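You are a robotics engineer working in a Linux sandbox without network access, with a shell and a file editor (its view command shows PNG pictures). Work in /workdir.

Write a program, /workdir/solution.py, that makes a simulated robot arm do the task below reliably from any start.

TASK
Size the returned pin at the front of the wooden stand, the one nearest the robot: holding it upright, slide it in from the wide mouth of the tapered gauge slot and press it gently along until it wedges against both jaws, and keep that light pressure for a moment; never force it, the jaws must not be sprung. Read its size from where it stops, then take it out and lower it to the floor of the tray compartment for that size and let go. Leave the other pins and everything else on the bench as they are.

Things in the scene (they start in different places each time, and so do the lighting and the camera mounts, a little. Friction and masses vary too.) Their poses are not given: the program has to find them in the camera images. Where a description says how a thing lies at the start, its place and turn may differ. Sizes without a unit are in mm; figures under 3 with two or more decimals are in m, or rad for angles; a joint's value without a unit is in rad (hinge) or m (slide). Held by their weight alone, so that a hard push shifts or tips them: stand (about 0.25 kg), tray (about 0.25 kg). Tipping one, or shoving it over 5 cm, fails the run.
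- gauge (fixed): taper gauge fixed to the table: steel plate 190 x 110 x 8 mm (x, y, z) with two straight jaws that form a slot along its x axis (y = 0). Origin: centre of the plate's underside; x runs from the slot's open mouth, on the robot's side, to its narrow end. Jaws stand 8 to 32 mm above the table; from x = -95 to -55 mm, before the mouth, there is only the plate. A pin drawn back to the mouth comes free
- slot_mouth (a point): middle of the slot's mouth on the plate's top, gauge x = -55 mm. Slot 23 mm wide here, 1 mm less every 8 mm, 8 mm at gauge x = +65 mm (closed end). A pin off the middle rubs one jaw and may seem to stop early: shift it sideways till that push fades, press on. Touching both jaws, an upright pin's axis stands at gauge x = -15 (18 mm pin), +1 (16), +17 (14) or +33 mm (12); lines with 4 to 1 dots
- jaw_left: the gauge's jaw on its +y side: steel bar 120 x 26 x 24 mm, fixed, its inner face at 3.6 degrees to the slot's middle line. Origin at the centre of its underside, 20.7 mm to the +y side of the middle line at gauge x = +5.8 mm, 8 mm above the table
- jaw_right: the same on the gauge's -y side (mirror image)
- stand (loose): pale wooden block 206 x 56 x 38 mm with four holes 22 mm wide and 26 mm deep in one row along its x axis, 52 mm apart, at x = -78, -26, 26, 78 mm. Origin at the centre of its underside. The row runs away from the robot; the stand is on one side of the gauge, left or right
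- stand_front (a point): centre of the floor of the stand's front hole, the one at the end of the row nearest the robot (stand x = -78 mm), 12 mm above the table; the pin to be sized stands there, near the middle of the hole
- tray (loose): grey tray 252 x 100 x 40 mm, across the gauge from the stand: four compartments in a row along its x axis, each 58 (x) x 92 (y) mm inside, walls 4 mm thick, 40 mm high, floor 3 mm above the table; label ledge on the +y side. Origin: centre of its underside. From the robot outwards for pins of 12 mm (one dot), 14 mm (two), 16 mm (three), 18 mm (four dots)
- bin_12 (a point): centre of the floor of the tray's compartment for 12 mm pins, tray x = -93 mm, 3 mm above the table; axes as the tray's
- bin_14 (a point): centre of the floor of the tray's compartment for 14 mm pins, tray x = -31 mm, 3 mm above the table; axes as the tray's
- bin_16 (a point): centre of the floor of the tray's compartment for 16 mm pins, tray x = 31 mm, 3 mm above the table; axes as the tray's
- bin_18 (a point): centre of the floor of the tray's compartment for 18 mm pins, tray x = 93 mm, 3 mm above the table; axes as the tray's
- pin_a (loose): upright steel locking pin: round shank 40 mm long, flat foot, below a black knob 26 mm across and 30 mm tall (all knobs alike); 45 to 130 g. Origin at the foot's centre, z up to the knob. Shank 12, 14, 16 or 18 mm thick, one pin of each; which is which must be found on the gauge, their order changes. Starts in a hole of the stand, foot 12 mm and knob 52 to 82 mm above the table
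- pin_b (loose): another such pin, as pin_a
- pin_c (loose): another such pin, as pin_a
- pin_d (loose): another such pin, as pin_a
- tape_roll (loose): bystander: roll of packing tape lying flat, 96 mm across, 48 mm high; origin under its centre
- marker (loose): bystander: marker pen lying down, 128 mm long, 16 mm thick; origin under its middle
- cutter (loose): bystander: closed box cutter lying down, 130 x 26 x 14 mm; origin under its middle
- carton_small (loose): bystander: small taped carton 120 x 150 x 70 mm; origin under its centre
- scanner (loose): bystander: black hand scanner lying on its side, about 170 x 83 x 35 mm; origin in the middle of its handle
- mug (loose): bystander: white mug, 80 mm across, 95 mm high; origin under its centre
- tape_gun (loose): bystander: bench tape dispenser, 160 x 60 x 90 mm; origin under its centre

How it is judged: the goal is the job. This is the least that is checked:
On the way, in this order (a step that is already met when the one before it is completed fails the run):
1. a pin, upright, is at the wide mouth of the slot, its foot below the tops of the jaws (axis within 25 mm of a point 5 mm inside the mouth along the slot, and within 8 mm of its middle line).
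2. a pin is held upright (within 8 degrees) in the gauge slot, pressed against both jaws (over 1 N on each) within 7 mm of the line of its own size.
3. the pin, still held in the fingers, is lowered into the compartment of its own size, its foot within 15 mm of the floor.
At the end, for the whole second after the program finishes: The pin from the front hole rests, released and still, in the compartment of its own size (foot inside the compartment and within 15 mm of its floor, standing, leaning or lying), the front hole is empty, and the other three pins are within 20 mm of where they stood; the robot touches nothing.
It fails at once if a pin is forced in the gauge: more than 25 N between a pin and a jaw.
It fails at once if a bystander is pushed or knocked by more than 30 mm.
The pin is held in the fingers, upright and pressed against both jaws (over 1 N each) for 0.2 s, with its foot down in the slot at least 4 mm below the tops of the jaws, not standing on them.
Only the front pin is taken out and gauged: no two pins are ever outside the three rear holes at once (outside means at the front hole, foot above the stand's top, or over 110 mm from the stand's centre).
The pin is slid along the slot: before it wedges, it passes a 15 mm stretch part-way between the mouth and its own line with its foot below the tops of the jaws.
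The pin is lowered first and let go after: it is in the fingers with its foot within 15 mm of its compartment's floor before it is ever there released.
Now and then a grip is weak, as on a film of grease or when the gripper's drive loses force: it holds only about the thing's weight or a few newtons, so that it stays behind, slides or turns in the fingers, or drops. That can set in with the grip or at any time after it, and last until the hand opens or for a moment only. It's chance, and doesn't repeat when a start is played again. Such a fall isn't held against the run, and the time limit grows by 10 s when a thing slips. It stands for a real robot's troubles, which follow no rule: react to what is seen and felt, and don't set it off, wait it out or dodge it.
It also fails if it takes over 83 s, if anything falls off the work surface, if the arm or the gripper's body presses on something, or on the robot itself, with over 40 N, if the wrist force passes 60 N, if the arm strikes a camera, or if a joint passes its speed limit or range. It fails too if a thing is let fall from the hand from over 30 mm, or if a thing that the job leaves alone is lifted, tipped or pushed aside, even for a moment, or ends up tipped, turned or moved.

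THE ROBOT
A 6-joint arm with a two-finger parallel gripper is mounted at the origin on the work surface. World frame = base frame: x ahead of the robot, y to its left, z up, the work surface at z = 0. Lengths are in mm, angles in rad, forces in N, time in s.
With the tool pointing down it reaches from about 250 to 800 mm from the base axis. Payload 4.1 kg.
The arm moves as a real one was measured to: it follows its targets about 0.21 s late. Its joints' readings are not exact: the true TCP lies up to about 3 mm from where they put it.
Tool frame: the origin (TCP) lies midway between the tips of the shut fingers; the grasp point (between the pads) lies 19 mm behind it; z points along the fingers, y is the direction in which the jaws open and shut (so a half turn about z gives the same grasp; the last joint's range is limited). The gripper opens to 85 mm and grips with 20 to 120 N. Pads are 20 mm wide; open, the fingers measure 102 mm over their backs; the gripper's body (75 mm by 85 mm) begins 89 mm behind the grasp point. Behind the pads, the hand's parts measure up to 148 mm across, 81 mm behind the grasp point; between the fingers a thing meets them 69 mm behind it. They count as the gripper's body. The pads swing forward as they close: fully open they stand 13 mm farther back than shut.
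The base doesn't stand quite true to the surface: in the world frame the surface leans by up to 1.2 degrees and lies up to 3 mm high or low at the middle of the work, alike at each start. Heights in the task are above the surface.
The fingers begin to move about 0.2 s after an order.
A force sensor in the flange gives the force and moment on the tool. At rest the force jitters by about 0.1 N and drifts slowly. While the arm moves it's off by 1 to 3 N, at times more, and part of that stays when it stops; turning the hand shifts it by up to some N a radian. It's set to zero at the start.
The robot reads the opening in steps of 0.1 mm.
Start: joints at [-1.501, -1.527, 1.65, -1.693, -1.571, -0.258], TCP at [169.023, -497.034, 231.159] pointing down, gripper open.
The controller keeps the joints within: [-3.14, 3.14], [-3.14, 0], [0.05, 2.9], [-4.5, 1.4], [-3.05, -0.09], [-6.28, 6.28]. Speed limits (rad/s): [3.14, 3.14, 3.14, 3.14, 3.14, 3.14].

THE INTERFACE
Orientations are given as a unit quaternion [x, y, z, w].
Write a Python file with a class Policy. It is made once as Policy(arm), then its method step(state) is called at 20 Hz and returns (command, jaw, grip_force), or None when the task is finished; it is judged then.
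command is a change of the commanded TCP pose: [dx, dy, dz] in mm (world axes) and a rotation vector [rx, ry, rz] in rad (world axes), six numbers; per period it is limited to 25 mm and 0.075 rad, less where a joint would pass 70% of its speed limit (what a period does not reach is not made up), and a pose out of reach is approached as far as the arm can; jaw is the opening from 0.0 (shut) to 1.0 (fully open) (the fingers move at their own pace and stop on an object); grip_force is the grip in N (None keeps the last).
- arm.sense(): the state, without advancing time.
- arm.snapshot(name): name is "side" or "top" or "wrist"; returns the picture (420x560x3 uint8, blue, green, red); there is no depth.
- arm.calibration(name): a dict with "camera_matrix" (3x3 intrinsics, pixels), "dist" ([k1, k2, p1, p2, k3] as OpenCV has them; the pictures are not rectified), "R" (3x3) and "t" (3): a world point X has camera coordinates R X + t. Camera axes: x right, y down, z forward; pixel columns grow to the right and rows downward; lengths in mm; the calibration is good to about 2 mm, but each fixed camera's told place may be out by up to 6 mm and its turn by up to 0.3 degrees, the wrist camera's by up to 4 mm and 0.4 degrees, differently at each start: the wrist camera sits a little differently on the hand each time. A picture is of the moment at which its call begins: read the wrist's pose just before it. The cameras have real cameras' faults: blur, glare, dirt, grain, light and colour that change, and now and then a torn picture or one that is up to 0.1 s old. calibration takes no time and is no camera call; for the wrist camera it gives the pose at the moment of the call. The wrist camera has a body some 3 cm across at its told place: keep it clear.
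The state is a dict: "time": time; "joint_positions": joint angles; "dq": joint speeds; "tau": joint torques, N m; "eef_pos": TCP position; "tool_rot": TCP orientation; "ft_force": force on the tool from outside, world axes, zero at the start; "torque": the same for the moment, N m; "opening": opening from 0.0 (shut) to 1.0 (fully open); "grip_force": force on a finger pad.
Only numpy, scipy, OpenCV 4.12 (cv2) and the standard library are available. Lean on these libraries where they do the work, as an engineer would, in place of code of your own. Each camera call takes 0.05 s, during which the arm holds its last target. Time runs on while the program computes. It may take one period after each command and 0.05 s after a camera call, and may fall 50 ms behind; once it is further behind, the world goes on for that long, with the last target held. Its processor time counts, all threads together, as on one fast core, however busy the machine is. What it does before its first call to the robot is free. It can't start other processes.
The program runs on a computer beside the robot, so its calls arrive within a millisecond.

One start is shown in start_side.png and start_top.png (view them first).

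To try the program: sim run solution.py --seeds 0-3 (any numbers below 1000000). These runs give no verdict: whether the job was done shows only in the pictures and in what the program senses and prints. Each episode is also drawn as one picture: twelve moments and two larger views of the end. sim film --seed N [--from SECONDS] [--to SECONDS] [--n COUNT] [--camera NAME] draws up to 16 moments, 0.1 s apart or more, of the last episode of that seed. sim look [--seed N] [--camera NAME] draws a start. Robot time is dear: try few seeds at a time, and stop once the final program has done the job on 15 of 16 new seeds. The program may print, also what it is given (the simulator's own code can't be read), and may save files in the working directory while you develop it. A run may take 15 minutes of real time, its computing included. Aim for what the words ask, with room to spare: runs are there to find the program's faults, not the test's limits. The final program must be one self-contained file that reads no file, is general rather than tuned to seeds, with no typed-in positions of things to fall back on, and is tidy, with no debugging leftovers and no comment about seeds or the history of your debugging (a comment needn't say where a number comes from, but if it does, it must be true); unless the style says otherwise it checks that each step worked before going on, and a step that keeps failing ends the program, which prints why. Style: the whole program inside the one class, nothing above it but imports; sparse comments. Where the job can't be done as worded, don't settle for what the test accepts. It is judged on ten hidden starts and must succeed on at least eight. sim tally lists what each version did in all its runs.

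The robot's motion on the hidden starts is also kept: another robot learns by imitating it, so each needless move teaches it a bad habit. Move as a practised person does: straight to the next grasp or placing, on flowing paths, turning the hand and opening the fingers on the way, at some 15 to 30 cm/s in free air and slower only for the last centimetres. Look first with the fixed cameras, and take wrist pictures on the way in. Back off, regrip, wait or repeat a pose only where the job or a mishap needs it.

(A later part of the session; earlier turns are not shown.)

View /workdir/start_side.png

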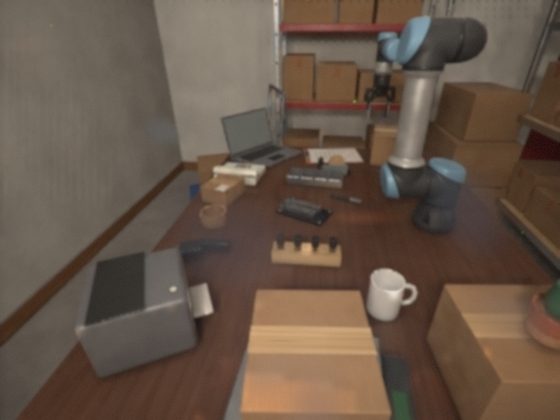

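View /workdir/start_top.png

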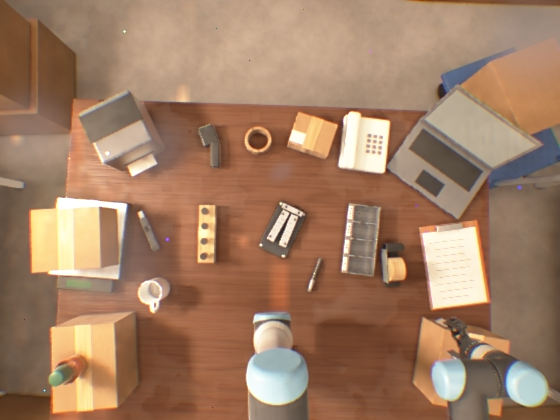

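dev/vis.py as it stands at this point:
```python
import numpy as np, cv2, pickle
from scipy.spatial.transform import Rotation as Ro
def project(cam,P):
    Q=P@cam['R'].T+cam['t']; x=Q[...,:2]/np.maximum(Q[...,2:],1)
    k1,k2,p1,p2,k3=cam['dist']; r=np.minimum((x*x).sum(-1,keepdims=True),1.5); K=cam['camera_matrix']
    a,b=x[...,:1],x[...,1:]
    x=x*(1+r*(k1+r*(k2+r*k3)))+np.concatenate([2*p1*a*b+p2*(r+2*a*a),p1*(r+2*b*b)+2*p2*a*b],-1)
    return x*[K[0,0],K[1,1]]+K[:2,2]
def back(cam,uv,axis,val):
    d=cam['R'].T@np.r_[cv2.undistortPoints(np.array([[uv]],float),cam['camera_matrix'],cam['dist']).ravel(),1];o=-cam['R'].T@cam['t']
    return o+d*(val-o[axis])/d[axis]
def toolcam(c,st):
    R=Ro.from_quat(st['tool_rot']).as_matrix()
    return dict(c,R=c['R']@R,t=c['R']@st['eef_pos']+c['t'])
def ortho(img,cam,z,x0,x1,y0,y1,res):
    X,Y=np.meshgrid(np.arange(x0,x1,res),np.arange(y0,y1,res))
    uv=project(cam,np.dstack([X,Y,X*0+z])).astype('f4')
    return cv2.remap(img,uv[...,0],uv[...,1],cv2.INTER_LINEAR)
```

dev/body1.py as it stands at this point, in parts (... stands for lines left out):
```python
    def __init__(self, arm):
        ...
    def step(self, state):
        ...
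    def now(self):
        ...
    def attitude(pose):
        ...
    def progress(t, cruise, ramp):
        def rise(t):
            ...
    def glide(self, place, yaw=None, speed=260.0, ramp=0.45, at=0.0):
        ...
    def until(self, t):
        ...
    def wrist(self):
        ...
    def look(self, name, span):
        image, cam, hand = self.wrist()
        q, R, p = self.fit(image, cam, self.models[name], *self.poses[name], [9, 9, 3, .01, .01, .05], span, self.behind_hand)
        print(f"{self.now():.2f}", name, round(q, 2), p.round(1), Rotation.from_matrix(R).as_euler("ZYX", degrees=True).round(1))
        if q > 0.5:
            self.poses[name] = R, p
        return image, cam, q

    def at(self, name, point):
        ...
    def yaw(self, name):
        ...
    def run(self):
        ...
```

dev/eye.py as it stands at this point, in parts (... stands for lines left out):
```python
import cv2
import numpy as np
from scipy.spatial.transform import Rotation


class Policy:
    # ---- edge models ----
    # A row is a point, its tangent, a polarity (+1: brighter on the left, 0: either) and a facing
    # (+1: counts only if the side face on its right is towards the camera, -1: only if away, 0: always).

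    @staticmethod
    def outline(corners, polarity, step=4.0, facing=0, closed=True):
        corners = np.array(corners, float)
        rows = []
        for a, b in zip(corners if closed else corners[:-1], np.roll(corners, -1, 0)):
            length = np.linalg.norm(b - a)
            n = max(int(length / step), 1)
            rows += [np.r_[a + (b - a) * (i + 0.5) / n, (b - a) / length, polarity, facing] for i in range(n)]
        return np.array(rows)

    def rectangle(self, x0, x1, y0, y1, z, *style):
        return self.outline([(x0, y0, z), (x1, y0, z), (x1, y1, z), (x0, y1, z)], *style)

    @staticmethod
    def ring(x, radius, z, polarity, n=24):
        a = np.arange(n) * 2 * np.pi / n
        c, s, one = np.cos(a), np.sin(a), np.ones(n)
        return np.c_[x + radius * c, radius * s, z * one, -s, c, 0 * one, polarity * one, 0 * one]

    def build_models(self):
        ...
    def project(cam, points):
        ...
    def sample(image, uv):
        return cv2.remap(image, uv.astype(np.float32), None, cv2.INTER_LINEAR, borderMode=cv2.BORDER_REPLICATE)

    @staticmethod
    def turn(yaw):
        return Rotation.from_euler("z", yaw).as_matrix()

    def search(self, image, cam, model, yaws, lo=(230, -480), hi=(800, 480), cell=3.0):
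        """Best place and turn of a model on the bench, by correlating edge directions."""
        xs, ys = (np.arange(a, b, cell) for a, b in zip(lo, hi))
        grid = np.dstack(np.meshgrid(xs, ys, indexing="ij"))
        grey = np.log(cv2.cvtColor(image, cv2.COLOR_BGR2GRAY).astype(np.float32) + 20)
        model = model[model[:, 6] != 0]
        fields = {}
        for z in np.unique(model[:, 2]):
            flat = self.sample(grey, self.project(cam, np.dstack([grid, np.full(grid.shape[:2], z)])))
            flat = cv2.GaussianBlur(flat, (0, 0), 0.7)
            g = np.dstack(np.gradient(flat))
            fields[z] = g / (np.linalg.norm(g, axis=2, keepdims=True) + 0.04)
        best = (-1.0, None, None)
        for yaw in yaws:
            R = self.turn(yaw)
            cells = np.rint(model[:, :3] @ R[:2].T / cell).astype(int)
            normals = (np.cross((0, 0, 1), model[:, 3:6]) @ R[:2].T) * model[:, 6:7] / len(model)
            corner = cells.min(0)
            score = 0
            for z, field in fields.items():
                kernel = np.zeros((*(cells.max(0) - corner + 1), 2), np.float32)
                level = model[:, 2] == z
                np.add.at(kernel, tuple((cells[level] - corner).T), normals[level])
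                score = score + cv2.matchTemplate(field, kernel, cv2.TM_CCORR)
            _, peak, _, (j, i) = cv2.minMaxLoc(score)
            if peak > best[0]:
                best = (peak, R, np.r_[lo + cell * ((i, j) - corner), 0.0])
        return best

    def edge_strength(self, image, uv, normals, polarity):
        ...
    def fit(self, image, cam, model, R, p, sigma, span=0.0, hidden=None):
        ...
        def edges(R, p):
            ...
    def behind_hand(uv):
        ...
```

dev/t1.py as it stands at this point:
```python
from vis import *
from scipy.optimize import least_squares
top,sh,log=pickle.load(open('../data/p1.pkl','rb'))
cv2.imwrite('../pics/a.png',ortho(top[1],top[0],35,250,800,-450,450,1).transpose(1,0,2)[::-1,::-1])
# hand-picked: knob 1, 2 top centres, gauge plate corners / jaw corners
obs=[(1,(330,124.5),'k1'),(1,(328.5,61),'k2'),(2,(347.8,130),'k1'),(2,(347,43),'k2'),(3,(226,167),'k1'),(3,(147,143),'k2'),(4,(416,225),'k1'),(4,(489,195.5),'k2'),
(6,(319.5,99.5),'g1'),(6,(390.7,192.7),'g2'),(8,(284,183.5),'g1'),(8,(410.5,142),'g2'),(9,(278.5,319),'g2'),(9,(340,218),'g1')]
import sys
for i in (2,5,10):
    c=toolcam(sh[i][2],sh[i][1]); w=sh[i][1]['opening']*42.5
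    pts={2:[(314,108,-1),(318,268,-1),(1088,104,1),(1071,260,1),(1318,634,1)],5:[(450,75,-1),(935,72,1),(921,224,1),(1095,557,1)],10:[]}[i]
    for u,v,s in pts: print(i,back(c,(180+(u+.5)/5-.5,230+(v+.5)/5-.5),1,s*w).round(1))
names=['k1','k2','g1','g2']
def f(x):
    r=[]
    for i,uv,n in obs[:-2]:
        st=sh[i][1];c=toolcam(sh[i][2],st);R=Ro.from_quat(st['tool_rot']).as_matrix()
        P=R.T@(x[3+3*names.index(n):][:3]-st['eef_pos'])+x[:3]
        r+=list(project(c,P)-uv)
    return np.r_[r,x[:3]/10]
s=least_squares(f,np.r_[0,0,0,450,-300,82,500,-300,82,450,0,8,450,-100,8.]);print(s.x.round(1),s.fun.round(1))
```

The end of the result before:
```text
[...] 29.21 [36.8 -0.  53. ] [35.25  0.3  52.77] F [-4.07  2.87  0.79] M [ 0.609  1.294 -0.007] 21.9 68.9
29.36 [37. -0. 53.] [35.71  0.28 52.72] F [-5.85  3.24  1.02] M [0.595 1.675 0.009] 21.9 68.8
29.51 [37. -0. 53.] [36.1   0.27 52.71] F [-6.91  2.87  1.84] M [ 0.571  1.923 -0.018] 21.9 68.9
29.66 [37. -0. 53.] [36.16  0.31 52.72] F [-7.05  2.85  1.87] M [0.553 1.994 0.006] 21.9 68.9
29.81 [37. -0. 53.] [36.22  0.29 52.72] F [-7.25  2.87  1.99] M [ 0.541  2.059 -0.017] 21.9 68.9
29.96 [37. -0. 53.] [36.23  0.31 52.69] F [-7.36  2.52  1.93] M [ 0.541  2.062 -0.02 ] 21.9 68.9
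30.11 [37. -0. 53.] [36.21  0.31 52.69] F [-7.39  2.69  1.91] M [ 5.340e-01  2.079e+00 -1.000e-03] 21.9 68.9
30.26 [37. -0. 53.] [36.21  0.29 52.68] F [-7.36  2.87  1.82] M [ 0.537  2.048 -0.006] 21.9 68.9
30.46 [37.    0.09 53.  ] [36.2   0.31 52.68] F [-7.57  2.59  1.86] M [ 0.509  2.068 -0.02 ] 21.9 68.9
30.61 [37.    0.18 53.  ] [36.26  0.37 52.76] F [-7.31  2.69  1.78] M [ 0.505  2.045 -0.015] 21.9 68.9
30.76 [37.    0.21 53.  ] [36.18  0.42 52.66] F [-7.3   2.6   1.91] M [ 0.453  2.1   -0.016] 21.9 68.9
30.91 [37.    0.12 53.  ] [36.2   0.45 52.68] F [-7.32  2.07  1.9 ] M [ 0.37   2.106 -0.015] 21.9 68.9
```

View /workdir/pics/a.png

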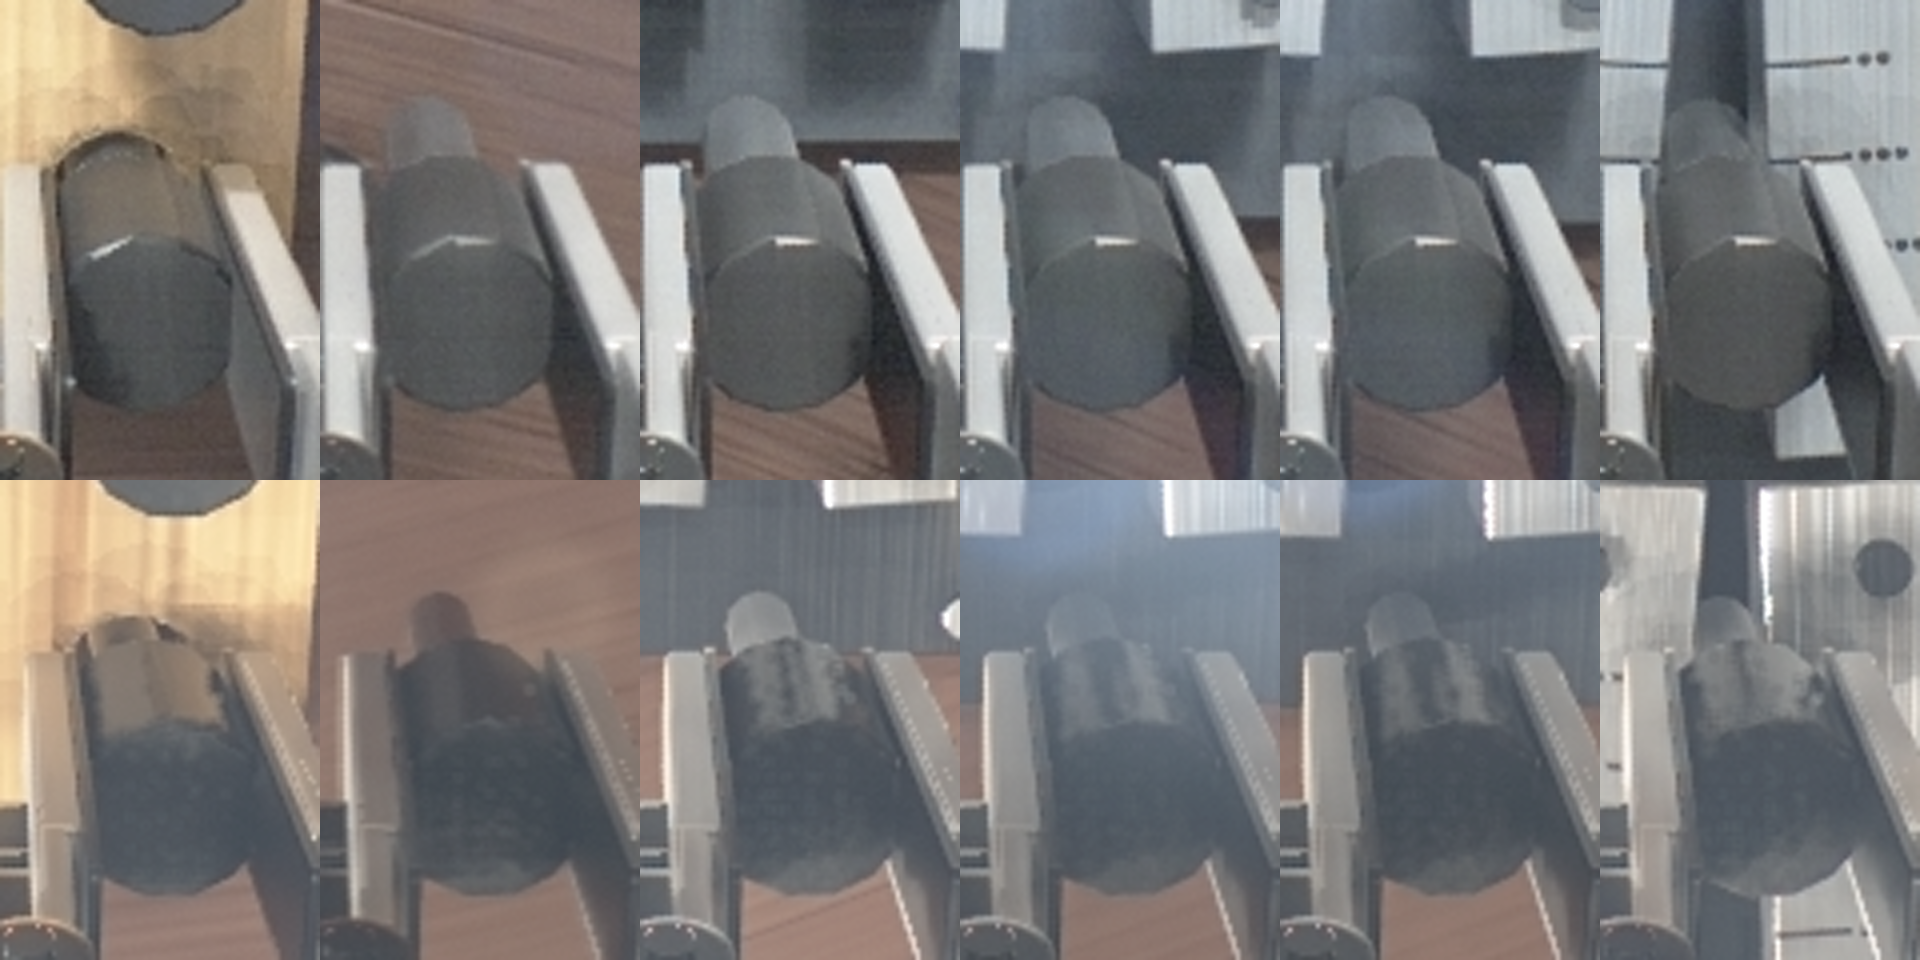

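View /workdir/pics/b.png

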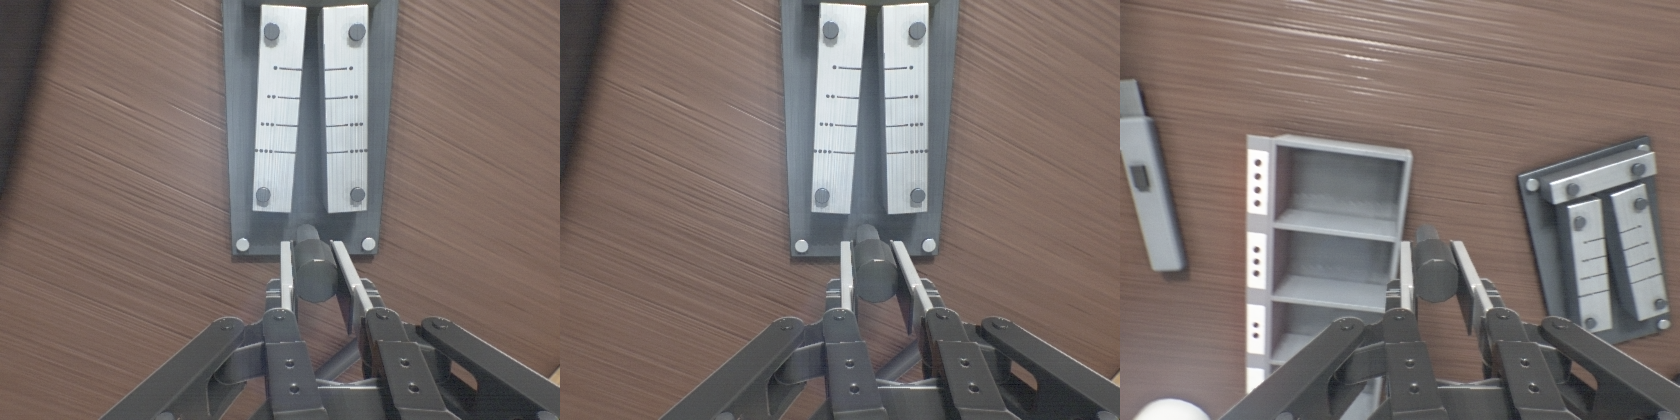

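```bash
cd /workdir; cat > solution.py <<'E'
import cv2
import numpy as np
from scipy.spatial.transform import Rotation


class Policy:
    """Takes the front pin from the stand, sizes it in the taper gauge and stands it in the tray."""

    LINES = {12: 33.0, 14: 17.0, 16: 1.0, 18: -15.0}     # gauge x of a wedged pin
    BINS = {12: -93.0, 14: -31.0, 16: 31.0, 18: 93.0}    # tray x of its compartment
    APRON = -75.0      # gauge x of the bare plate before the mouth
    REACH = 38.0       # a freshly gripped pin's foot lies this far beyond the TCP
    CARRY = 58.0       # foot height in transit
    SLIDE = 14.0       # foot height in the slot
    LEVER = 0.33       # m from the force sensor to the shank
    PRESS = 3.6        # N along the slot
    GRIP = 60.0
    OPEN = 0.65
    LAG = 0.25

    class Slip(Exception):
        pass

    class GiveUp(Exception):
        pass

    def __init__(self, arm):
        cv2.setNumThreads(1)
        self.arm = arm
        self.models = self.build_models()
        self.poses, self.fits = {}, {name: [] for name in self.models}
        self.mount = np.zeros(3)
        self.jaw = 1.0
        self.glides = []
        self.holding = False
        self.size = None
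        self.sent = None
        self.job = self.run()

    def step(self, state):
        self.state = state
        if self.sent is None:
            attitude = Rotation.from_quat(state["tool_rot"])
            x = attitude.apply((1, 0, 0))
            self.goal = np.r_[state["eef_pos"], np.arctan2(x[1], x[0]), 0, 0]
            self.sent = state["eef_pos"].copy(), attitude
        try:
            next(self.job)
        except StopIteration:
            return None
        except self.GiveUp as reason:
            print("Stopped:", reason)
            return None
        target = self.target(self.now() + 0.05)
        move = target[:3] - self.sent[0]
        spin = (self.attitude(target) * self.sent[1].inv()).as_rotvec()
        move *= min(1, 24 / (np.linalg.norm(move) + 1e-9))
        spin *= min(1, 0.07 / (np.linalg.norm(spin) + 1e-9))
        self.sent = self.sent[0] + move, Rotation.from_rotvec(spin) * self.sent[1]
        return np.r_[move, spin], self.jaw, self.GRIP

    # ---- the job ----

    def run(self):
        self.survey()
        yield from self.fetch()
        try:
            yield from self.carry_to_gauge()
            yield from self.wedge()
            yield from self.carry_to_tray()
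            yield from self.set_down("tray", (self.BINS[self.size], 0, 3))
        except self.Slip as reason:
            print("SLIP", self.now(), reason)
            self.halt()
            self.holding = False
            for _ in range(15):
                self.see_grip(self.wrist()[0])
                yield
            return
        yield from self.until(self.glide(self.goal[:3] + (0, 0, 60), speed=200) + self.LAG)
        self.wrist()

    def survey(self):
        cam = self.arm.calibration("top")
        for _ in range(4):
            image = self.smooth(self.arm.snapshot("top"))
            for name, limit in (("gauge", 44), ("stand", 24), ("tray", 24)):
                if name in self.poses:
                    continue
                model = self.models[name + "_afar"]
                score, R, p = self.search(image, cam, model, np.radians(np.arange(-limit, limit + 1, 4)))
                share, R, p = self.fit(image, cam, model, R, p, (5, 5, 0.1, 1e-4, 1e-4, 0.1))
                print(name, round(score, 2), round(share, 2), p.round(1))
                if score > 0.25 and share > 0.45:
                    self.poses[name] = R, p
            if len(self.poses) == 3:
                return
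        raise self.GiveUp("the top camera does not show all of stand, gauge and tray")

    def fetch(self):
        def above():
            return self.at("stand", (-78, 0, 120)), self.yaw("stand")

        end = self.glide(*above(), speed=290)
        yield from self.find_mount()
        self.jaw = self.OPEN
        yield from self.home_in("stand", above, end)
        yield from self.grasp(self.at("stand", (-78, 0, 12)))

    def find_mount(self):
        """The open pads show how far the wrist camera sits from its told place."""
        fits = []
        for _ in range(5):
            image, _, hand = self.wrist()
            fits.append(self.fit(image, hand, self.models["pads"], np.eye(3), np.zeros(3),
                                 (4, 4, 1, 1e-4, 1e-4, 0.002), span=7))
            yield from self.pause(0.1)
        fits.sort(key=lambda fit: -fit[0])
        print("pads", [(round(f[0], 2), f[2].round(1).tolist()) for f in fits])
        if fits[1][0] < 0.35:
            raise self.GiveUp("the wrist camera does not show the fingers")
        self.mount = np.median([fit[2] for fit in fits[:3]], 0)

    def home_in(self, name, aim, end):
        """Looks at a thing during the last stretch of a glide and steers to aim() as its pose firms up."""
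        self.fits[name].clear()
        yield from self.until(end - 0.7)
        while len(self.fits[name]) < 3 or self.now() < end - 0.25:
            if self.now() > end + 3:
                raise self.GiveUp(f"the wrist camera does not show the {name}")
            if self.look(name, span=18) and len(self.fits[name]) >= 2:
                self.glide(*aim(), ramp=0.3)
            yield from self.pause(0.1)

    def grasp(self, foot):
        """Comes down on the knob of a standing pin, steering by its top, and closes."""
        end = self.glide(foot + (0, 0, self.REACH), speed=150, ramp=0.4)
        seen = []
        while len(seen) < 3 or self.now() < end:
            if self.now() > end + 2:
                raise self.GiveUp("the pin's knob is not where it should be")
            image, cam, _ = self.wrist()
            share, _, p = self.fit(image, cam, self.models["knob"], np.eye(3), foot,
                                   (4, 4, 0.3, 1e-4, 1e-4, 1e-4), span=6)
            print(f"{self.now():.2f} knob", round(share, 2), p.round(1))
            if share > 0.5:
                seen.append(p)
                self.glide(np.median(seen[-3:], 0) + (0, 0, self.REACH), ramp=0.15)
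            yield from self.pause(0.1)
        yield from self.pause(0.05)
        self.jaw = 0.0
        end = self.now() + 1.2
        self.build_grip_table()
        while self.state["grip_force"] < 0.5 * self.GRIP and self.now() < end:
            yield
        self.holding = True
        self.grip_score = None
        self.next_look = 0

    def carry_to_gauge(self):
        def above():
            return self.at("gauge", (self.APRON, 0, self.CARRY + self.REACH)), self.yaw("gauge")

        def before_mouth():
            return self.at("gauge", (self.APRON, 0, self.SLIDE + self.REACH)), self.yaw("gauge")

        end = self.glide((*self.goal[:2], above()[0][2]), speed=150, ramp=0.35)
        yield from self.until(end - 0.25)
        yield from self.home_in("gauge", above, self.glide(*above()))
        end = self.glide(*before_mouth(), speed=120, ramp=0.4)
        while self.now() < end - 0.1:
            if self.look("gauge", span=4):
                self.glide(*before_mouth(), ramp=0.2)
            yield from self.pause(0.1)

    def wedge(self):
        """Slides the pin in until both jaws hold it, yielding sideways to either jaw alone.
        The jaws' push is taken from the moment, which is much quieter than the force."""
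        R, origin = self.poses["gauge"]
        start, last = self.now(), self.now()
        rest, speed, before, held = [], 0.0, 0.0, None
        while held is None or self.now() < held + 0.6:
            now = self.now()
            dt, last = min(now - last, 0.1), now
            x = R[:, 0] @ (self.state["eef_pos"] - origin)
            moment = R.T @ self.state["torque"]
            if x < -64 or not rest:
                rest.append(moment)
            side, push = (moment - np.median(rest[-8:], 0))[:2] / self.LEVER
            if x > max(self.LINES.values()) + 9:
                raise self.Slip("it passed the last line without wedging")
            if now > start + 20:
                raise self.Slip("it would not settle in the slot")
            coming = push + self.LAG * max(push - before, 0) / max(dt, 0.05)
            before = push
            limit = np.interp(x, (-70, -60, -40, -28), (25, 25, 28, 12))
            wanted = limit * np.clip(1 - coming / self.PRESS, 0, 1) ** 2 + 0.6 * np.clip(self.PRESS - coming, -3, 3)
            speed = min(wanted, speed + 100 * dt)
            self.goal[:3] += R @ (speed, np.clip(0.55 * side, -3, 3), 0) * dt
            wedged = push > 0.75 * self.PRESS and abs(side) < 0.25 * push
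            held = (held or now) if wedged else None
            yield from self.pause(0.05)
        size = min(self.LINES, key=lambda size: abs(x - self.LINES[size]))
        if abs(x - 1.5 - self.LINES[size]) > 5:
            raise self.Slip("it stopped between two lines")
        print(f"The pin wedged at gauge x = {x:.1f} mm: size {size} mm")
        self.size = size

    def carry_to_tray(self):
        def above():
            return self.at("tray", (self.BINS[self.size], 0, self.CARRY + self.REACH)), self.yaw("tray")

        end = self.glide(self.goal[:3] - 14 * self.poses["gauge"][0][:, 0], speed=50, ramp=0.3)
        yield from self.until(end - 0.25)
        end = self.glide((*self.goal[:2], above()[0][2]), speed=150, ramp=0.35)
        yield from self.until(end - 0.25)
        yield from self.home_in("tray", above, self.glide(*above()))

    def set_down(self, name, spot):
        """Lowers the pin until its foot touches, and lets go."""
        floor = self.at(name, spot) + (0, 0, self.REACH)
        yield from self.until(self.glide(floor + (0, 0, 5), speed=130, ramp=0.4) - 0.05)
        rest = []
        while True:
            lift = self.state["ft_force"][2]
            if len(rest) >= 4 and lift - np.median(rest) > 2.2:
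                break
            if self.state["eef_pos"][2] < floor[2] - 5:
                break
            rest.append(lift)
            self.goal[2] -= 0.35
            yield from self.pause(0.05)
        print(f"{self.now():.2f} touch", self.state["eef_pos"][2] - floor[2])
        self.goal[2] = self.state["eef_pos"][2]
        self.holding = False
        self.jaw = 0.55
        end = self.now() + 1.5
        while self.state["opening"] < 0.45:
            if self.now() > end:
                raise self.GiveUp("the fingers do not open")
            yield

    # ---- motion: overlapping glides towards a goal of x, y, z, yaw and a lean about x and y ----

    def now(self):
        return self.arm.sense()["time"]

    @staticmethod
    def attitude(pose):
        return Rotation.from_rotvec((pose[4], pose[5], 0)) * Rotation.from_euler("xz", (np.pi, pose[3]))

    def target(self, now):
        def rise(t, ramp):
            u = min(max(t / ramp, 0), 1)
            return ramp * (u ** 3 - u ** 4 / 2) + max(t - ramp, 0)

        self.glides = [g for g in self.glides if now < sum(g[1:])]
        return self.goal - sum(way * (1 - (rise(now - start, ramp) - rise(now - start - cruise, ramp)) / cruise)
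                               for way, start, cruise, ramp in self.glides)

    def glide(self, place, yaw=None, lean=(0, 0), speed=260.0, ramp=0.45):
        """Adds a smooth move to those under way and returns the time at which it ends."""
        goal = np.r_[place, self.goal[3] if yaw is None else yaw, lean]
        way, self.goal = goal - self.goal, goal
        cruise = max(np.linalg.norm(way[:3]) / speed, np.linalg.norm(way[3:]) / 0.9, 0.7 * ramp)
        self.glides.append((way, self.now(), cruise, ramp))
        return self.now() + cruise + ramp

    def halt(self):
        self.goal = self.target(self.now())
        self.glides = []

    def until(self, end):
        while self.now() < end - 0.01:
            yield
            if self.holding:
                self.watch_grip()

    def pause(self, seconds):
        yield from self.until(self.now() + seconds)

    def at(self, name, point):
        R, p = self.poses[name]
        return p + R @ point

    def yaw(self, name):
        R = self.poses[name][0]
        return np.arctan2(R[1, 0], R[0, 0])

    # ---- the pin in the fingers ----

    def watch_grip(self):
        if self.state["opening"] * 85 < 15:
            raise self.Slip("it left the fingers")
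        if self.now() > self.next_look:
            self.wrist()

    def build_grip_table(self):
        """Where the pin's rims show in the wrist picture for each shift, sag and turn in the fingers."""
        hand = self.wrist_cameras()[1]
        arcs = [(12.7, 70, 0), (12.7, 70, np.pi), (12.7, 40, 0), (7.5, 0, 0)]
        angles = np.linspace(-0.85, 0.85, 11)
        rim, along = np.hstack([[np.c_[r * np.cos(angles + a), r * np.sin(angles + a), 55 - z + 0 * angles],
                                 np.c_[-np.sin(angles + a), np.cos(angles + a), 0 * angles]] for r, z, a in arcs])
        shifts = np.array([(x, 0, z) for x in np.arange(-3, 3.1, 0.75) for z in np.arange(-4.5, 26, 1.5)])
        eye = -hand["R"].T @ hand["t"]
        self.grips, cells = [], []
        for turn in np.radians(np.arange(-30, 31, 2)):
            R = Rotation.from_euler("y", turn).as_matrix()
            centre = shifts + (0, 0, self.REACH - 55)
            uv = self.project(hand, rim @ R.T + centre[:, None])
            tangent = self.project(hand, (rim + along) @ R.T + centre[len(centre) // 2]) - uv[len(centre) // 2]
            bins = np.rint(np.arctan2(tangent[:, 0], -tangent[:, 1]) / np.pi * 8).astype(int) % 8
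            col, row = np.clip(np.rint(uv - (270, 180)).astype(int), 0, (99, 149)).transpose(2, 0, 1)
            cell = (bins * 150 + row) * 100 + col
            cell[:, 33:][row[:, 33:] > row[:, 22:33] - 2] = -1
            cells.append(cell)
            self.grips.append(np.c_[shifts[:, ::2], np.full(len(shifts), turn)])
        self.grips, self.grip_cells = np.vstack(self.grips), np.vstack(cells)

    def see_grip(self, image):
        crop = image[180:330, 270:370]
        gx, gy = (cv2.Sobel(crop, cv2.CV_32F, *d, scale=0.25) for d in ((1, 0), (0, 1)))
        edges = np.array([np.linalg.norm(gx * np.cos(a) + gy * np.sin(a), axis=2) for a in np.arange(8) * np.pi / 8])
        edges = edges / (edges + 10)
        score = np.r_[edges.ravel(), edges.mean()][self.grip_cells].mean(1)
        self.grip_score = score if self.grip_score is None else 0.5 * (score + self.grip_score)
        cost = 0.002 * np.abs(self.grips[:, 0])
        best = np.argmax(self.grip_score - cost)
        firm = (np.abs(self.grips[:, 1]) < 3.5) & (np.abs(self.grips[:, 2]) < 0.06)
        gain = self.grip_score[best] - self.grip_score[firm].max()
        if gain > 0:
            print(f"{self.now():.2f} grip", self.grips[best].round(2), self.grip_score[best].round(2), gain.round(3))
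        return self.grips[best], gain

    # ---- edge models ----
    # A row is a point, its tangent, a polarity (+1: brighter on the left, 0: either) and a facing
    # (+1: counts only if the side face on its right is towards the camera, -1: only if away, 0: always).

    @staticmethod
    def outline(corners, polarity, step=4.0, facing=0, closed=True):
        corners = np.array(corners, float)
        rows = []
        for a, b in zip(corners if closed else corners[:-1], np.roll(corners, -1, 0)):
            length = np.linalg.norm(b - a)
            n = max(int(length / step), 1)
            rows += [np.r_[a + (b - a) * (i + 0.5) / n, (b - a) / length, polarity, facing] for i in range(n)]
        return np.array(rows)

    def rectangle(self, x0, x1, y0, y1, z, *style):
        return self.outline([(x0, y0, z), (x1, y0, z), (x1, y1, z), (x0, y1, z)], *style)

    @staticmethod
    def ring(x, radius, z, polarity, n=24):
        a = np.arange(n) * 2 * np.pi / n
        c, s, one = np.cos(a), np.sin(a), np.ones(n)
        return np.c_[x + radius * c, radius * s, z * one, -s, c, 0 * one, polarity * one, 0 * one]

    def build_models(self):
        jaw = np.array([(-55, 11.5, 32), (65, 4, 32), (66.6, 29.95, 32), (-53.4, 37.45, 32)])
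        gauge = [self.outline(jaw, 1), self.outline(jaw[::-1] * (1, -1, 1), 1),
                 self.rectangle(-95, 95, -55, 55, 8, 0, 6)]
        marks = [self.outline([(x + 0.7 * s, y - 5 * s, 32), (x + 0.7 * s, y + 5 * s, 32)], -1, 3, closed=False)
                 for x in self.LINES.values() for y in (-16, 16) for s in (-1, 1)]
        stand = [self.rectangle(-103, 103, -28, 28, 38, 1, 4, -1), self.rectangle(-103, 103, -28, 28, 0, 0, 8, 1)]
        stand += [self.ring(x, 12.7, 82, -1) for x in (-78, -26, 26, 78)]
        tray = [self.outline([(-126, 50, 40), (-126, -50, 40), (126, -50, 40), (126, 50, 40)], 1, 7, closed=False)]
        tray += [self.rectangle(x - 29, x + 29, -46, 46, 40, -1, 7) for x in self.BINS.values()]
        ledge = [self.outline([(126, 66, 40), (-126, 66, 40)], 1, 7, closed=False)]
        pads = []
        for y, back in ((-43, -49), (43, 49)):
            pads.append(self.outline([(10, y, -60), (10, y, -13), (-10, y, -13), (-10, y, -60)], 0, 2, closed=False))
            pads.append(self.outline([(10, y, -13), (10, back, -13), (10, back, -45)], 0, 2, closed=False))
        parts = dict(gauge=gauge + marks, gauge_afar=gauge, stand=stand, stand_afar=stand, tray=tray,
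                     tray_afar=tray + ledge, pads=pads, knob=[self.ring(0, 12.6, 70, 0, 40)])
        return {name: np.vstack(rows) for name, rows in parts.items()}

    # ---- vision ----

    @staticmethod
    def smooth(image):
        return cv2.GaussianBlur(image.astype(np.float32), (0, 0), 0.8)

    def wrist_cameras(self):
        """The wrist camera, corrected for its mount, in world and in tool coordinates."""
        state, cam = self.arm.sense(), dict(self.arm.calibration("wrist"))
        R = cam["R"] @ Rotation.from_quat(state["tool_rot"]).as_matrix()
        cam["t"] = cam["t"] + R @ self.mount
        return cam, dict(cam, R=R, t=cam["t"] + cam["R"] @ state["eef_pos"])

    def wrist(self):
        cam, hand = self.wrist_cameras()
        image = self.smooth(self.arm.snapshot("wrist"))
        if self.holding:
            self.next_look = self.now() + 0.22
            grip, gain = self.see_grip(image)
        return image, cam, hand

    def look(self, name, span):
        """Fits a thing in a wrist picture; its pose is the median of the last good fits."""
        image, cam, _ = self.wrist()
        share, R, p = self.fit(image, cam, self.models[name], self.turn(self.yaw(name)), self.poses[name][1],
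                               (9, 9, 3, 0.006, 0.006, 0.05), span, self.behind_hand)
        print(f"{self.now():.2f}", name, round(share, 2), p.round(1).tolist(), Rotation.from_matrix(R).as_euler("ZYX", degrees=True).round(1))
        if share < 0.55:
            return False
        self.fits[name].append(np.r_[p, Rotation.from_matrix(R).as_rotvec()])
        pose = np.median(self.fits[name][-3:], 0)
        self.poses[name] = Rotation.from_rotvec(pose[3:]).as_matrix(), pose[:3]
        return True

    @staticmethod
    def behind_hand(uv):
        u, v = uv.T
        return (v > 300) | ((v > 234) & (np.abs(u - 318) < 80)) | ((v > 212) & (np.abs(u - 312) < 24))

E
python3 - <<'E'
s=open('/workdir/dev/eye.py').read()
s=s[s.index('    @staticmethod\n    def project'):s.index('    @staticmethod\n    def behind_hand')].rstrip()+'\n'
s=s.replace("np.log(cv2.cvtColor(image, cv2.COLOR_BGR2GRAY).astype(np.float32) + 20)","np.log(cv2.cvtColor(image, cv2.COLOR_BGR2GRAY) + 20)").replace("            flat = cv2.GaussianBlur(flat, (0, 0), 0.7)\n","")
open('/workdir/solution.py','a').write(s)
E
cat > dev/mk.sh <<'E'
#!/bin/bash
# mk.sh TAG [extra file]
cd /workdir; (cat solution.py; echo; echo "TAG='$1'"; cat dev/wrap.py $2) > dev/v.py
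E
chmod +x dev/mk.sh; for s in $(seq 10 29); do sim look --seed $s --camera top >/dev/null; done; ls pics; cat > dev/t4.py <<'E'
from vis import *
import sys,glob; sys.path.insert(0,'..')
from solution import Policy
P=Policy(None);top,_,_=pickle.load(open('../data/p1.pkl','rb'));c=top[0];out=[]
for f in sorted(glob.glob('../pics/look_*.png')):
    raw=cv2.imread(f);im=P.smooth(raw);r=[];o=cv2.resize(raw,None,fx=1.5,fy=1.5)
    for n,y in (('gauge',44),('stand',24),('tray',24)):
        m=P.models[n+'_afar'];s,R,p=P.search(im,c,m,np.radians(np.arange(-y,y+1,4)));q,R,p=P.fit(im,c,m,R,p,[5,5,.1,1e-4,1e-4,.1])
        r.append('%s %.2f %.2f %4d %4d %3d'%(n,s,q,p[0],p[1],np.degrees(np.arctan2(R[1,0],R[0,0]))))
        for u in P.project(c,m[:,:3]@R.T+p)*1.5+.25: o[int(u[1]+.5),int(u[0]+.5)]=(0,255,0)
    print(f[-7:],*r,sep=' | ');out.append(o[210:470,220:640])
cv2.imwrite('../pics/a.png',np.vstack([np.hstack(out[i:i+4]) for i in range(0,24,4)]))
E
cd dev; python3 t4.py
```

View /workdir/pics/a.png

```text
a.png
b.png
film_3_0.png
film_5_1.png
film_5_2.png
look_1.png
look_10.png
look_11.png
look_12.png
look_13.png
look_14.png
look_15.png
look_16.png
look_17.png
look_18.png
look_19.png
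look_2.png
look_20.png
look_21.png
look_22.png
look_23.png
look_24.png
look_3.png
look_4.png
look_5.png
look_6.png
look_7.png
look_8.png
look_9.png
k_1.png | gauge 0.81 0.84  570   13 -25 | stand 0.69 0.92  522 -223  -8 | tray 0.40 0.75  556  301  -7
_10.png | gauge 0.81 0.84  584  -56 -27 | stand 0.73 0.86  540  164  -3 | tray 0.39 0.68  522 -314   4
_11.png | gauge 0.78 0.85  615 -125  -8 | stand 0.54 0.72  545 -369   6 | tray 0.40 0.68  573  114   3
_12.png | gauge 0.81 0.94  604   20  -9 | stand 0.60 0.65  530  305   0 | tray 0.48 0.72  547 -240   0
_13.png | gauge 0.75 0.83  542   36 -25 | stand 0.55 0.64  543  283   0 | tray 0.37 0.69  496 -256   1
_14.png | gauge 0.80 0.79  504    8 -25 | stand 0.70 0.77  458  250   0 | tray 0.39 0.66  455 -260  -1
_15.png | gauge 0.81 0.81  506    2   0 | stand 0.71 0.78  472  246   8 | tray 0.37 0.63  487 -255  -4
_16.png | gauge 0.81 0.83  576  -41 -23 | stand 0.65 0.79  520  240  -6 | tray 0.40 0.68  546 -301   3
_17.png | gauge 0.82 0.86  530  -39   8 | stand 0.69 0.71  491  273   5 | tray 0.44 0.68  468 -280  -7
_18.png | gauge 0.82 0.84  570   58 -23 | stand 0.71 0.92  521 -210  -6 | tray 0.33 0.65  534  326  -3
_19.png | gauge 0.82 0.86  531  -84  -1 | stand 0.66 0.92  505 -322  -8 | tray 0.39 0.68  512  188  -3
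k_2.png | gauge 0.79 0.89  502   63   2 | stand 0.75 0.99  490 -197  -7 | tray 0.39 0.66  470  340  -1
_20.png | gauge 0.80 0.81  567 -117  -6 | stand 0.60 0.77  528 -357   5 | tray 0.39 0.66  511  157   8
_21.png | gauge 0.80 0.82  489  -93  10 | stand 0.74 0.83  475  187  -6 | tray 0.35 0.64  445 -345  -4
_22.png | gauge 0.81 0.90  604  -97 -11 | stand 0.58 0.85  530 -320  -6 | tray 0.42 0.71  583  189  -7
_23.png | gauge 0.81 0.87  607  -19 -27 | stand 0.62 0.90  541 -291   6 | tray 0.38 0.70  521  206   4
_24.png | gauge 0.82 0.86  556   14 -12 | stand 0.66 0.94  514 -265  -1 | tray 0.39 0.72  514  253   2
k_3.png | gauge 0.78 0.76  609   29 -25 | stand 0.67 0.93  558 -228  -7 | tray 0.34 0.68  555  281  -2
k_4.png | gauge 0.78 0.87  639  124 -12 | stand 0.54 0.59  551  362  -7 | tray 0.43 0.69  551 -135  -4
k_5.png | gauge 0.80 0.79  595  -13 -22 | stand 0.71 0.91  513 -227   3 | tray 0.35 0.70  537  249  -4
k_6.png | gauge 0.68 0.81  556   62 -26 | stand 0.32 0.54  584 -213   0 | tray 0.37 0.68  564 -191   0
k_7.png | gauge 0.82 0.81  549   93 -19 | stand 0.73 0.96  540 -181  -7 | tray 0.56 0.77  516  314   0
k_8.png | gauge 0.79 0.85  594    5 -13 | stand 0.68 0.87  554 -255  -8 | tray 0.35 0.69  504  262   5
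k_9.png | gauge 0.81 0.82  615    5  18 | stand 0.63 0.61  567  284   2 | tray 0.42 0.74  542 -239  -9
```

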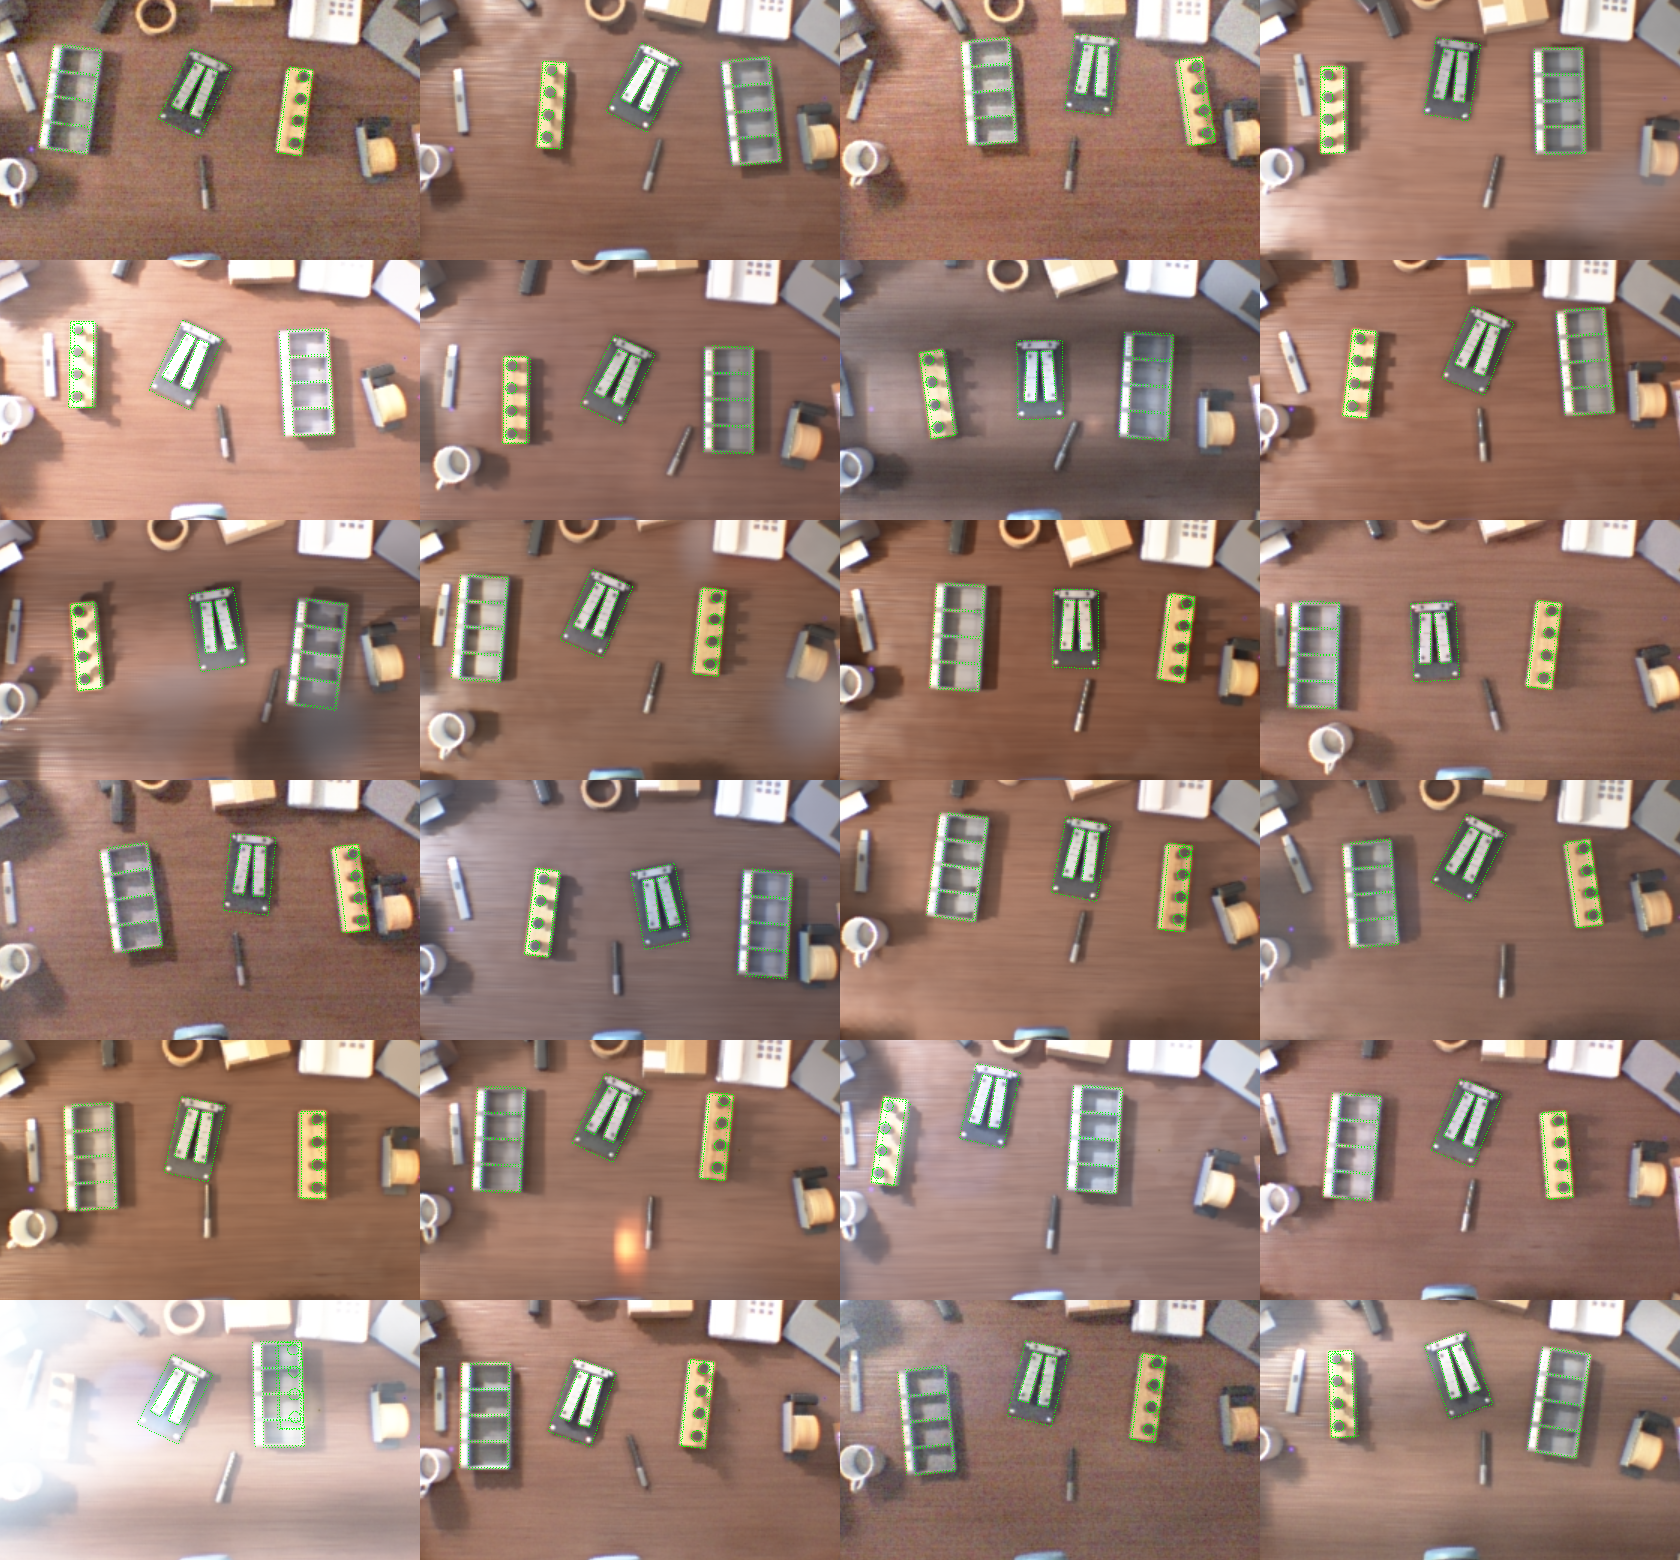

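```bash
cd /workdir; python3 - <<'E'
s=open('solution.py').read()
a=s.index('    def survey(self):');b=s.index('    def fetch(self):')
s=s[:a]+'''    def survey(self):
        """Finds the gauge, then the stand and the tray on either side of it."""
        top = [(self.smooth(self.arm.snapshot("top")), self.arm.calibration("top"))]
        (x0, y0), (x1, y1) = self.BENCH
        yield from self.locate("gauge", top, (x0, y0 / 2), (x1, y1 / 2))
        y = self.poses["gauge"][1][1]
        sides = [((x0, y0), (x1, y - 60)), ((x0, y + 60), (x1, y1))]
        found = [[self.search(*top[0], name, *side) for side in sides] for name in ("stand", "tray")]
        k = int(found[0][1][0] + found[1][0][0] > found[0][0][0] + found[1][1][0])
        yield from self.locate("stand", top, *sides[k], found[0][k])
        yield from self.locate("tray", top, *sides[1 - k], found[1][1 - k])

    def locate(self, name, top, lo, hi, found=None):
        """Tries the top camera twice, then the wrist camera from above the area."""
        image, cam = top[0]
        for attempt in range(4):
            if attempt == 1:
                image = self.smooth(self.arm.snapshot("top"))
            elif attempt > 1:
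                yield from self.until(self.glide((*(np.add(lo, hi) / 2 - (60, 0)), 260), 0.0) + self.LAG)
                image, cam, _ = self.wrist()
            score, R, p = found if found and not attempt else self.search(image, cam, name, lo, hi)
            print(name, attempt, round(score, 2), p)
            if score > self.SURE[name]:
                self.poses[name] = self.fit(image, cam, self.models[name + "_afar"], R, p,
                                            (5, 5, 0.1, 1e-4, 1e-4, 0.1))[1:]
                return
        raise self.GiveUp(f"no camera shows the {name}")

'''+s[b:]
s=s.replace("        self.survey()\n","        yield from self.survey()\n")
s=s.replace('''    APRON =''','''    BENCH = (270, -520), (790, 520)                      # area searched
    SURE = {"gauge": 0.45, "stand": 0.38, "tray": 0.27}  # least match scores
    APRON =''',1)
s=s.replace("def search(self, image, cam, model, yaws, lo=(230, -480), hi=(800, 480), cell=3.0):","def search(self, image, cam, name, lo, hi, cell=3.0):")
s=s.replace('''        model = model[model[:, 6] != 0]
''','''        model = self.models[name + "_afar"]
        model = model[model[:, 6] != 0]
''')
s=s.replace('''            fields[z] = g / (np.linalg.norm(g, axis=2, keepdims=True) + 0.04)
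''','''            size = np.linalg.norm(g, axis=2)
            fields[z] = g / (size + 0.6 * cv2.blur(size, (31, 31)) + 0.003)[..., None]
''')
s=s.replace("        for yaw in yaws:\n","        limit = 44 if name == \"gauge\" else 24\n        for yaw in np.radians(np.arange(-limit, limit + 1, 4)):\n")
open('solution.py','w').write(s)
E
cat > dev/t4.py <<'E'
from vis import *
import sys,glob,time; sys.path.insert(0,'..')
from solution import Policy
P=Policy(None);top,_,_=pickle.load(open('../data/p1.pkl','rb'));c=top[0];out=[]
for f in sorted(glob.glob('../pics/look_*.png')):
    raw=cv2.imread(f);im=P.smooth(raw);t=time.time()
    s,R,p=P.search(im,c,'gauge',(270,-260),(790,260));y=p[1]
    r=[[P.search(im,c,n,*sd) for sd in (((270,-520),(790,y-60)),((270,y+60),(790,520)))] for n in ('stand','tray')];t=time.time()-t
    tr=max(r[1],key=lambda a:a[0]);x,ty=tr[2][:2]
    al=[P.search(im,c,'tray',(x+d-160,ty-130),(x+d+160,ty+130))[0] for d in (-62,62)]
    print(f[-7:],round(s,2),'stand',[round(a[0],2) for a in r[0]],'tray',[round(a[0],2) for a in r[1]],'alias',np.round(al,2),round(t,2),max(r[0],key=lambda a:a[0])[2])
E
cd dev; python3 t4.py
```

```text
k_1.png 0.75 stand [0.68, 0.28] tray [0.16, 0.43] alias [0.33 0.32] 0.22 [ 522. -220.    0.]
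_10.png 0.76 stand [0.32, 0.74] tray [0.38, 0.2] alias [0.33 0.32] 0.22 [540. 163.   0.]
_11.png 0.75 stand [0.54, 0.34] tray [0.15, 0.39] alias [0.33 0.28] 0.22 [ 543. -367.    0.]
_12.png 0.73 stand [0.45, 0.59] tray [0.52, 0.15] alias [0.39 0.4 ] 0.22 [531. 304.   0.]
_13.png 0.73 stand [0.36, 0.59] tray [0.42, 0.19] alias [0.32 0.35] 0.22 [543. 283.   0.]
_14.png 0.75 stand [0.41, 0.7] tray [0.41, 0.19] alias [0.32 0.32] 0.22 [459. 250.   0.]
_15.png 0.74 stand [0.44, 0.74] tray [0.38, 0.14] alias [0.29 0.32] 0.22 [471. 244.   0.]
_16.png 0.76 stand [0.41, 0.66] tray [0.42, 0.14] alias [0.34 0.32] 0.22 [522. 238.   0.]
_17.png 0.75 stand [0.34, 0.69] tray [0.47, 0.18] alias [0.37 0.37] 0.22 [492. 271.   0.]
_18.png 0.75 stand [0.7, 0.38] tray [0.14, 0.32] alias [0.26 0.24] 0.21 [ 522. -208.    0.]
_19.png 0.74 stand [0.63, 0.37] tray [0.15, 0.38] alias [0.27 0.31] 0.22 [ 504. -319.    0.]
k_2.png 0.73 stand [0.75, 0.31] tray [0.14, 0.39] alias [0.32 0.29] 0.22 [ 489. -196.    0.]
_20.png 0.73 stand [0.58, 0.32] tray [0.16, 0.41] alias [0.32 0.33] 0.21 [ 528. -355.    0.]
_21.png 0.73 stand [0.37, 0.73] tray [0.34, 0.15] alias [0.27 0.27] 0.21 [474. 187.   0.]
_22.png 0.75 stand [0.6, 0.33] tray [0.15, 0.41] alias [0.35 0.33] 0.21 [ 531. -316.    0.]
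_23.png 0.76 stand [0.65, 0.31] tray [0.14, 0.38] alias [0.31 0.31] 0.21 [ 540. -289.    0.]
_24.png 0.76 stand [0.65, 0.32] tray [0.15, 0.39] alias [0.32 0.33] 0.21 [ 516. -262.    0.]
k_3.png 0.74 stand [0.7, 0.27] tray [0.14, 0.36] alias [0.27 0.3 ] 0.21 [ 558. -226.    0.]
k_4.png 0.75 stand [0.41, 0.57] tray [0.44, 0.15] alias [0.37 0.36] 0.21 [552. 358.   0.]
k_5.png 0.76 stand [0.73, 0.32] tray [0.16, 0.37] alias [0.3 0.3] 0.21 [ 513. -226.    0.]
k_6.png 0.73 stand [0.43, 0.4] tray [0.45, 0.11] alias [0.38 0.39] 0.21 [ 573. -214.    0.]
k_7.png 0.75 stand [0.72, 0.31] tray [0.16, 0.52] alias [0.45 0.45] 0.21 [ 540. -181.    0.]
k_8.png 0.74 stand [0.69, 0.28] tray [0.15, 0.35] alias [0.3  0.29] 0.21 [ 555. -253.    0.]
k_9.png 0.76 stand [0.41, 0.66] tray [0.44, 0.15] alias [0.36 0.36] 0.21 [567. 283.   0.]
```

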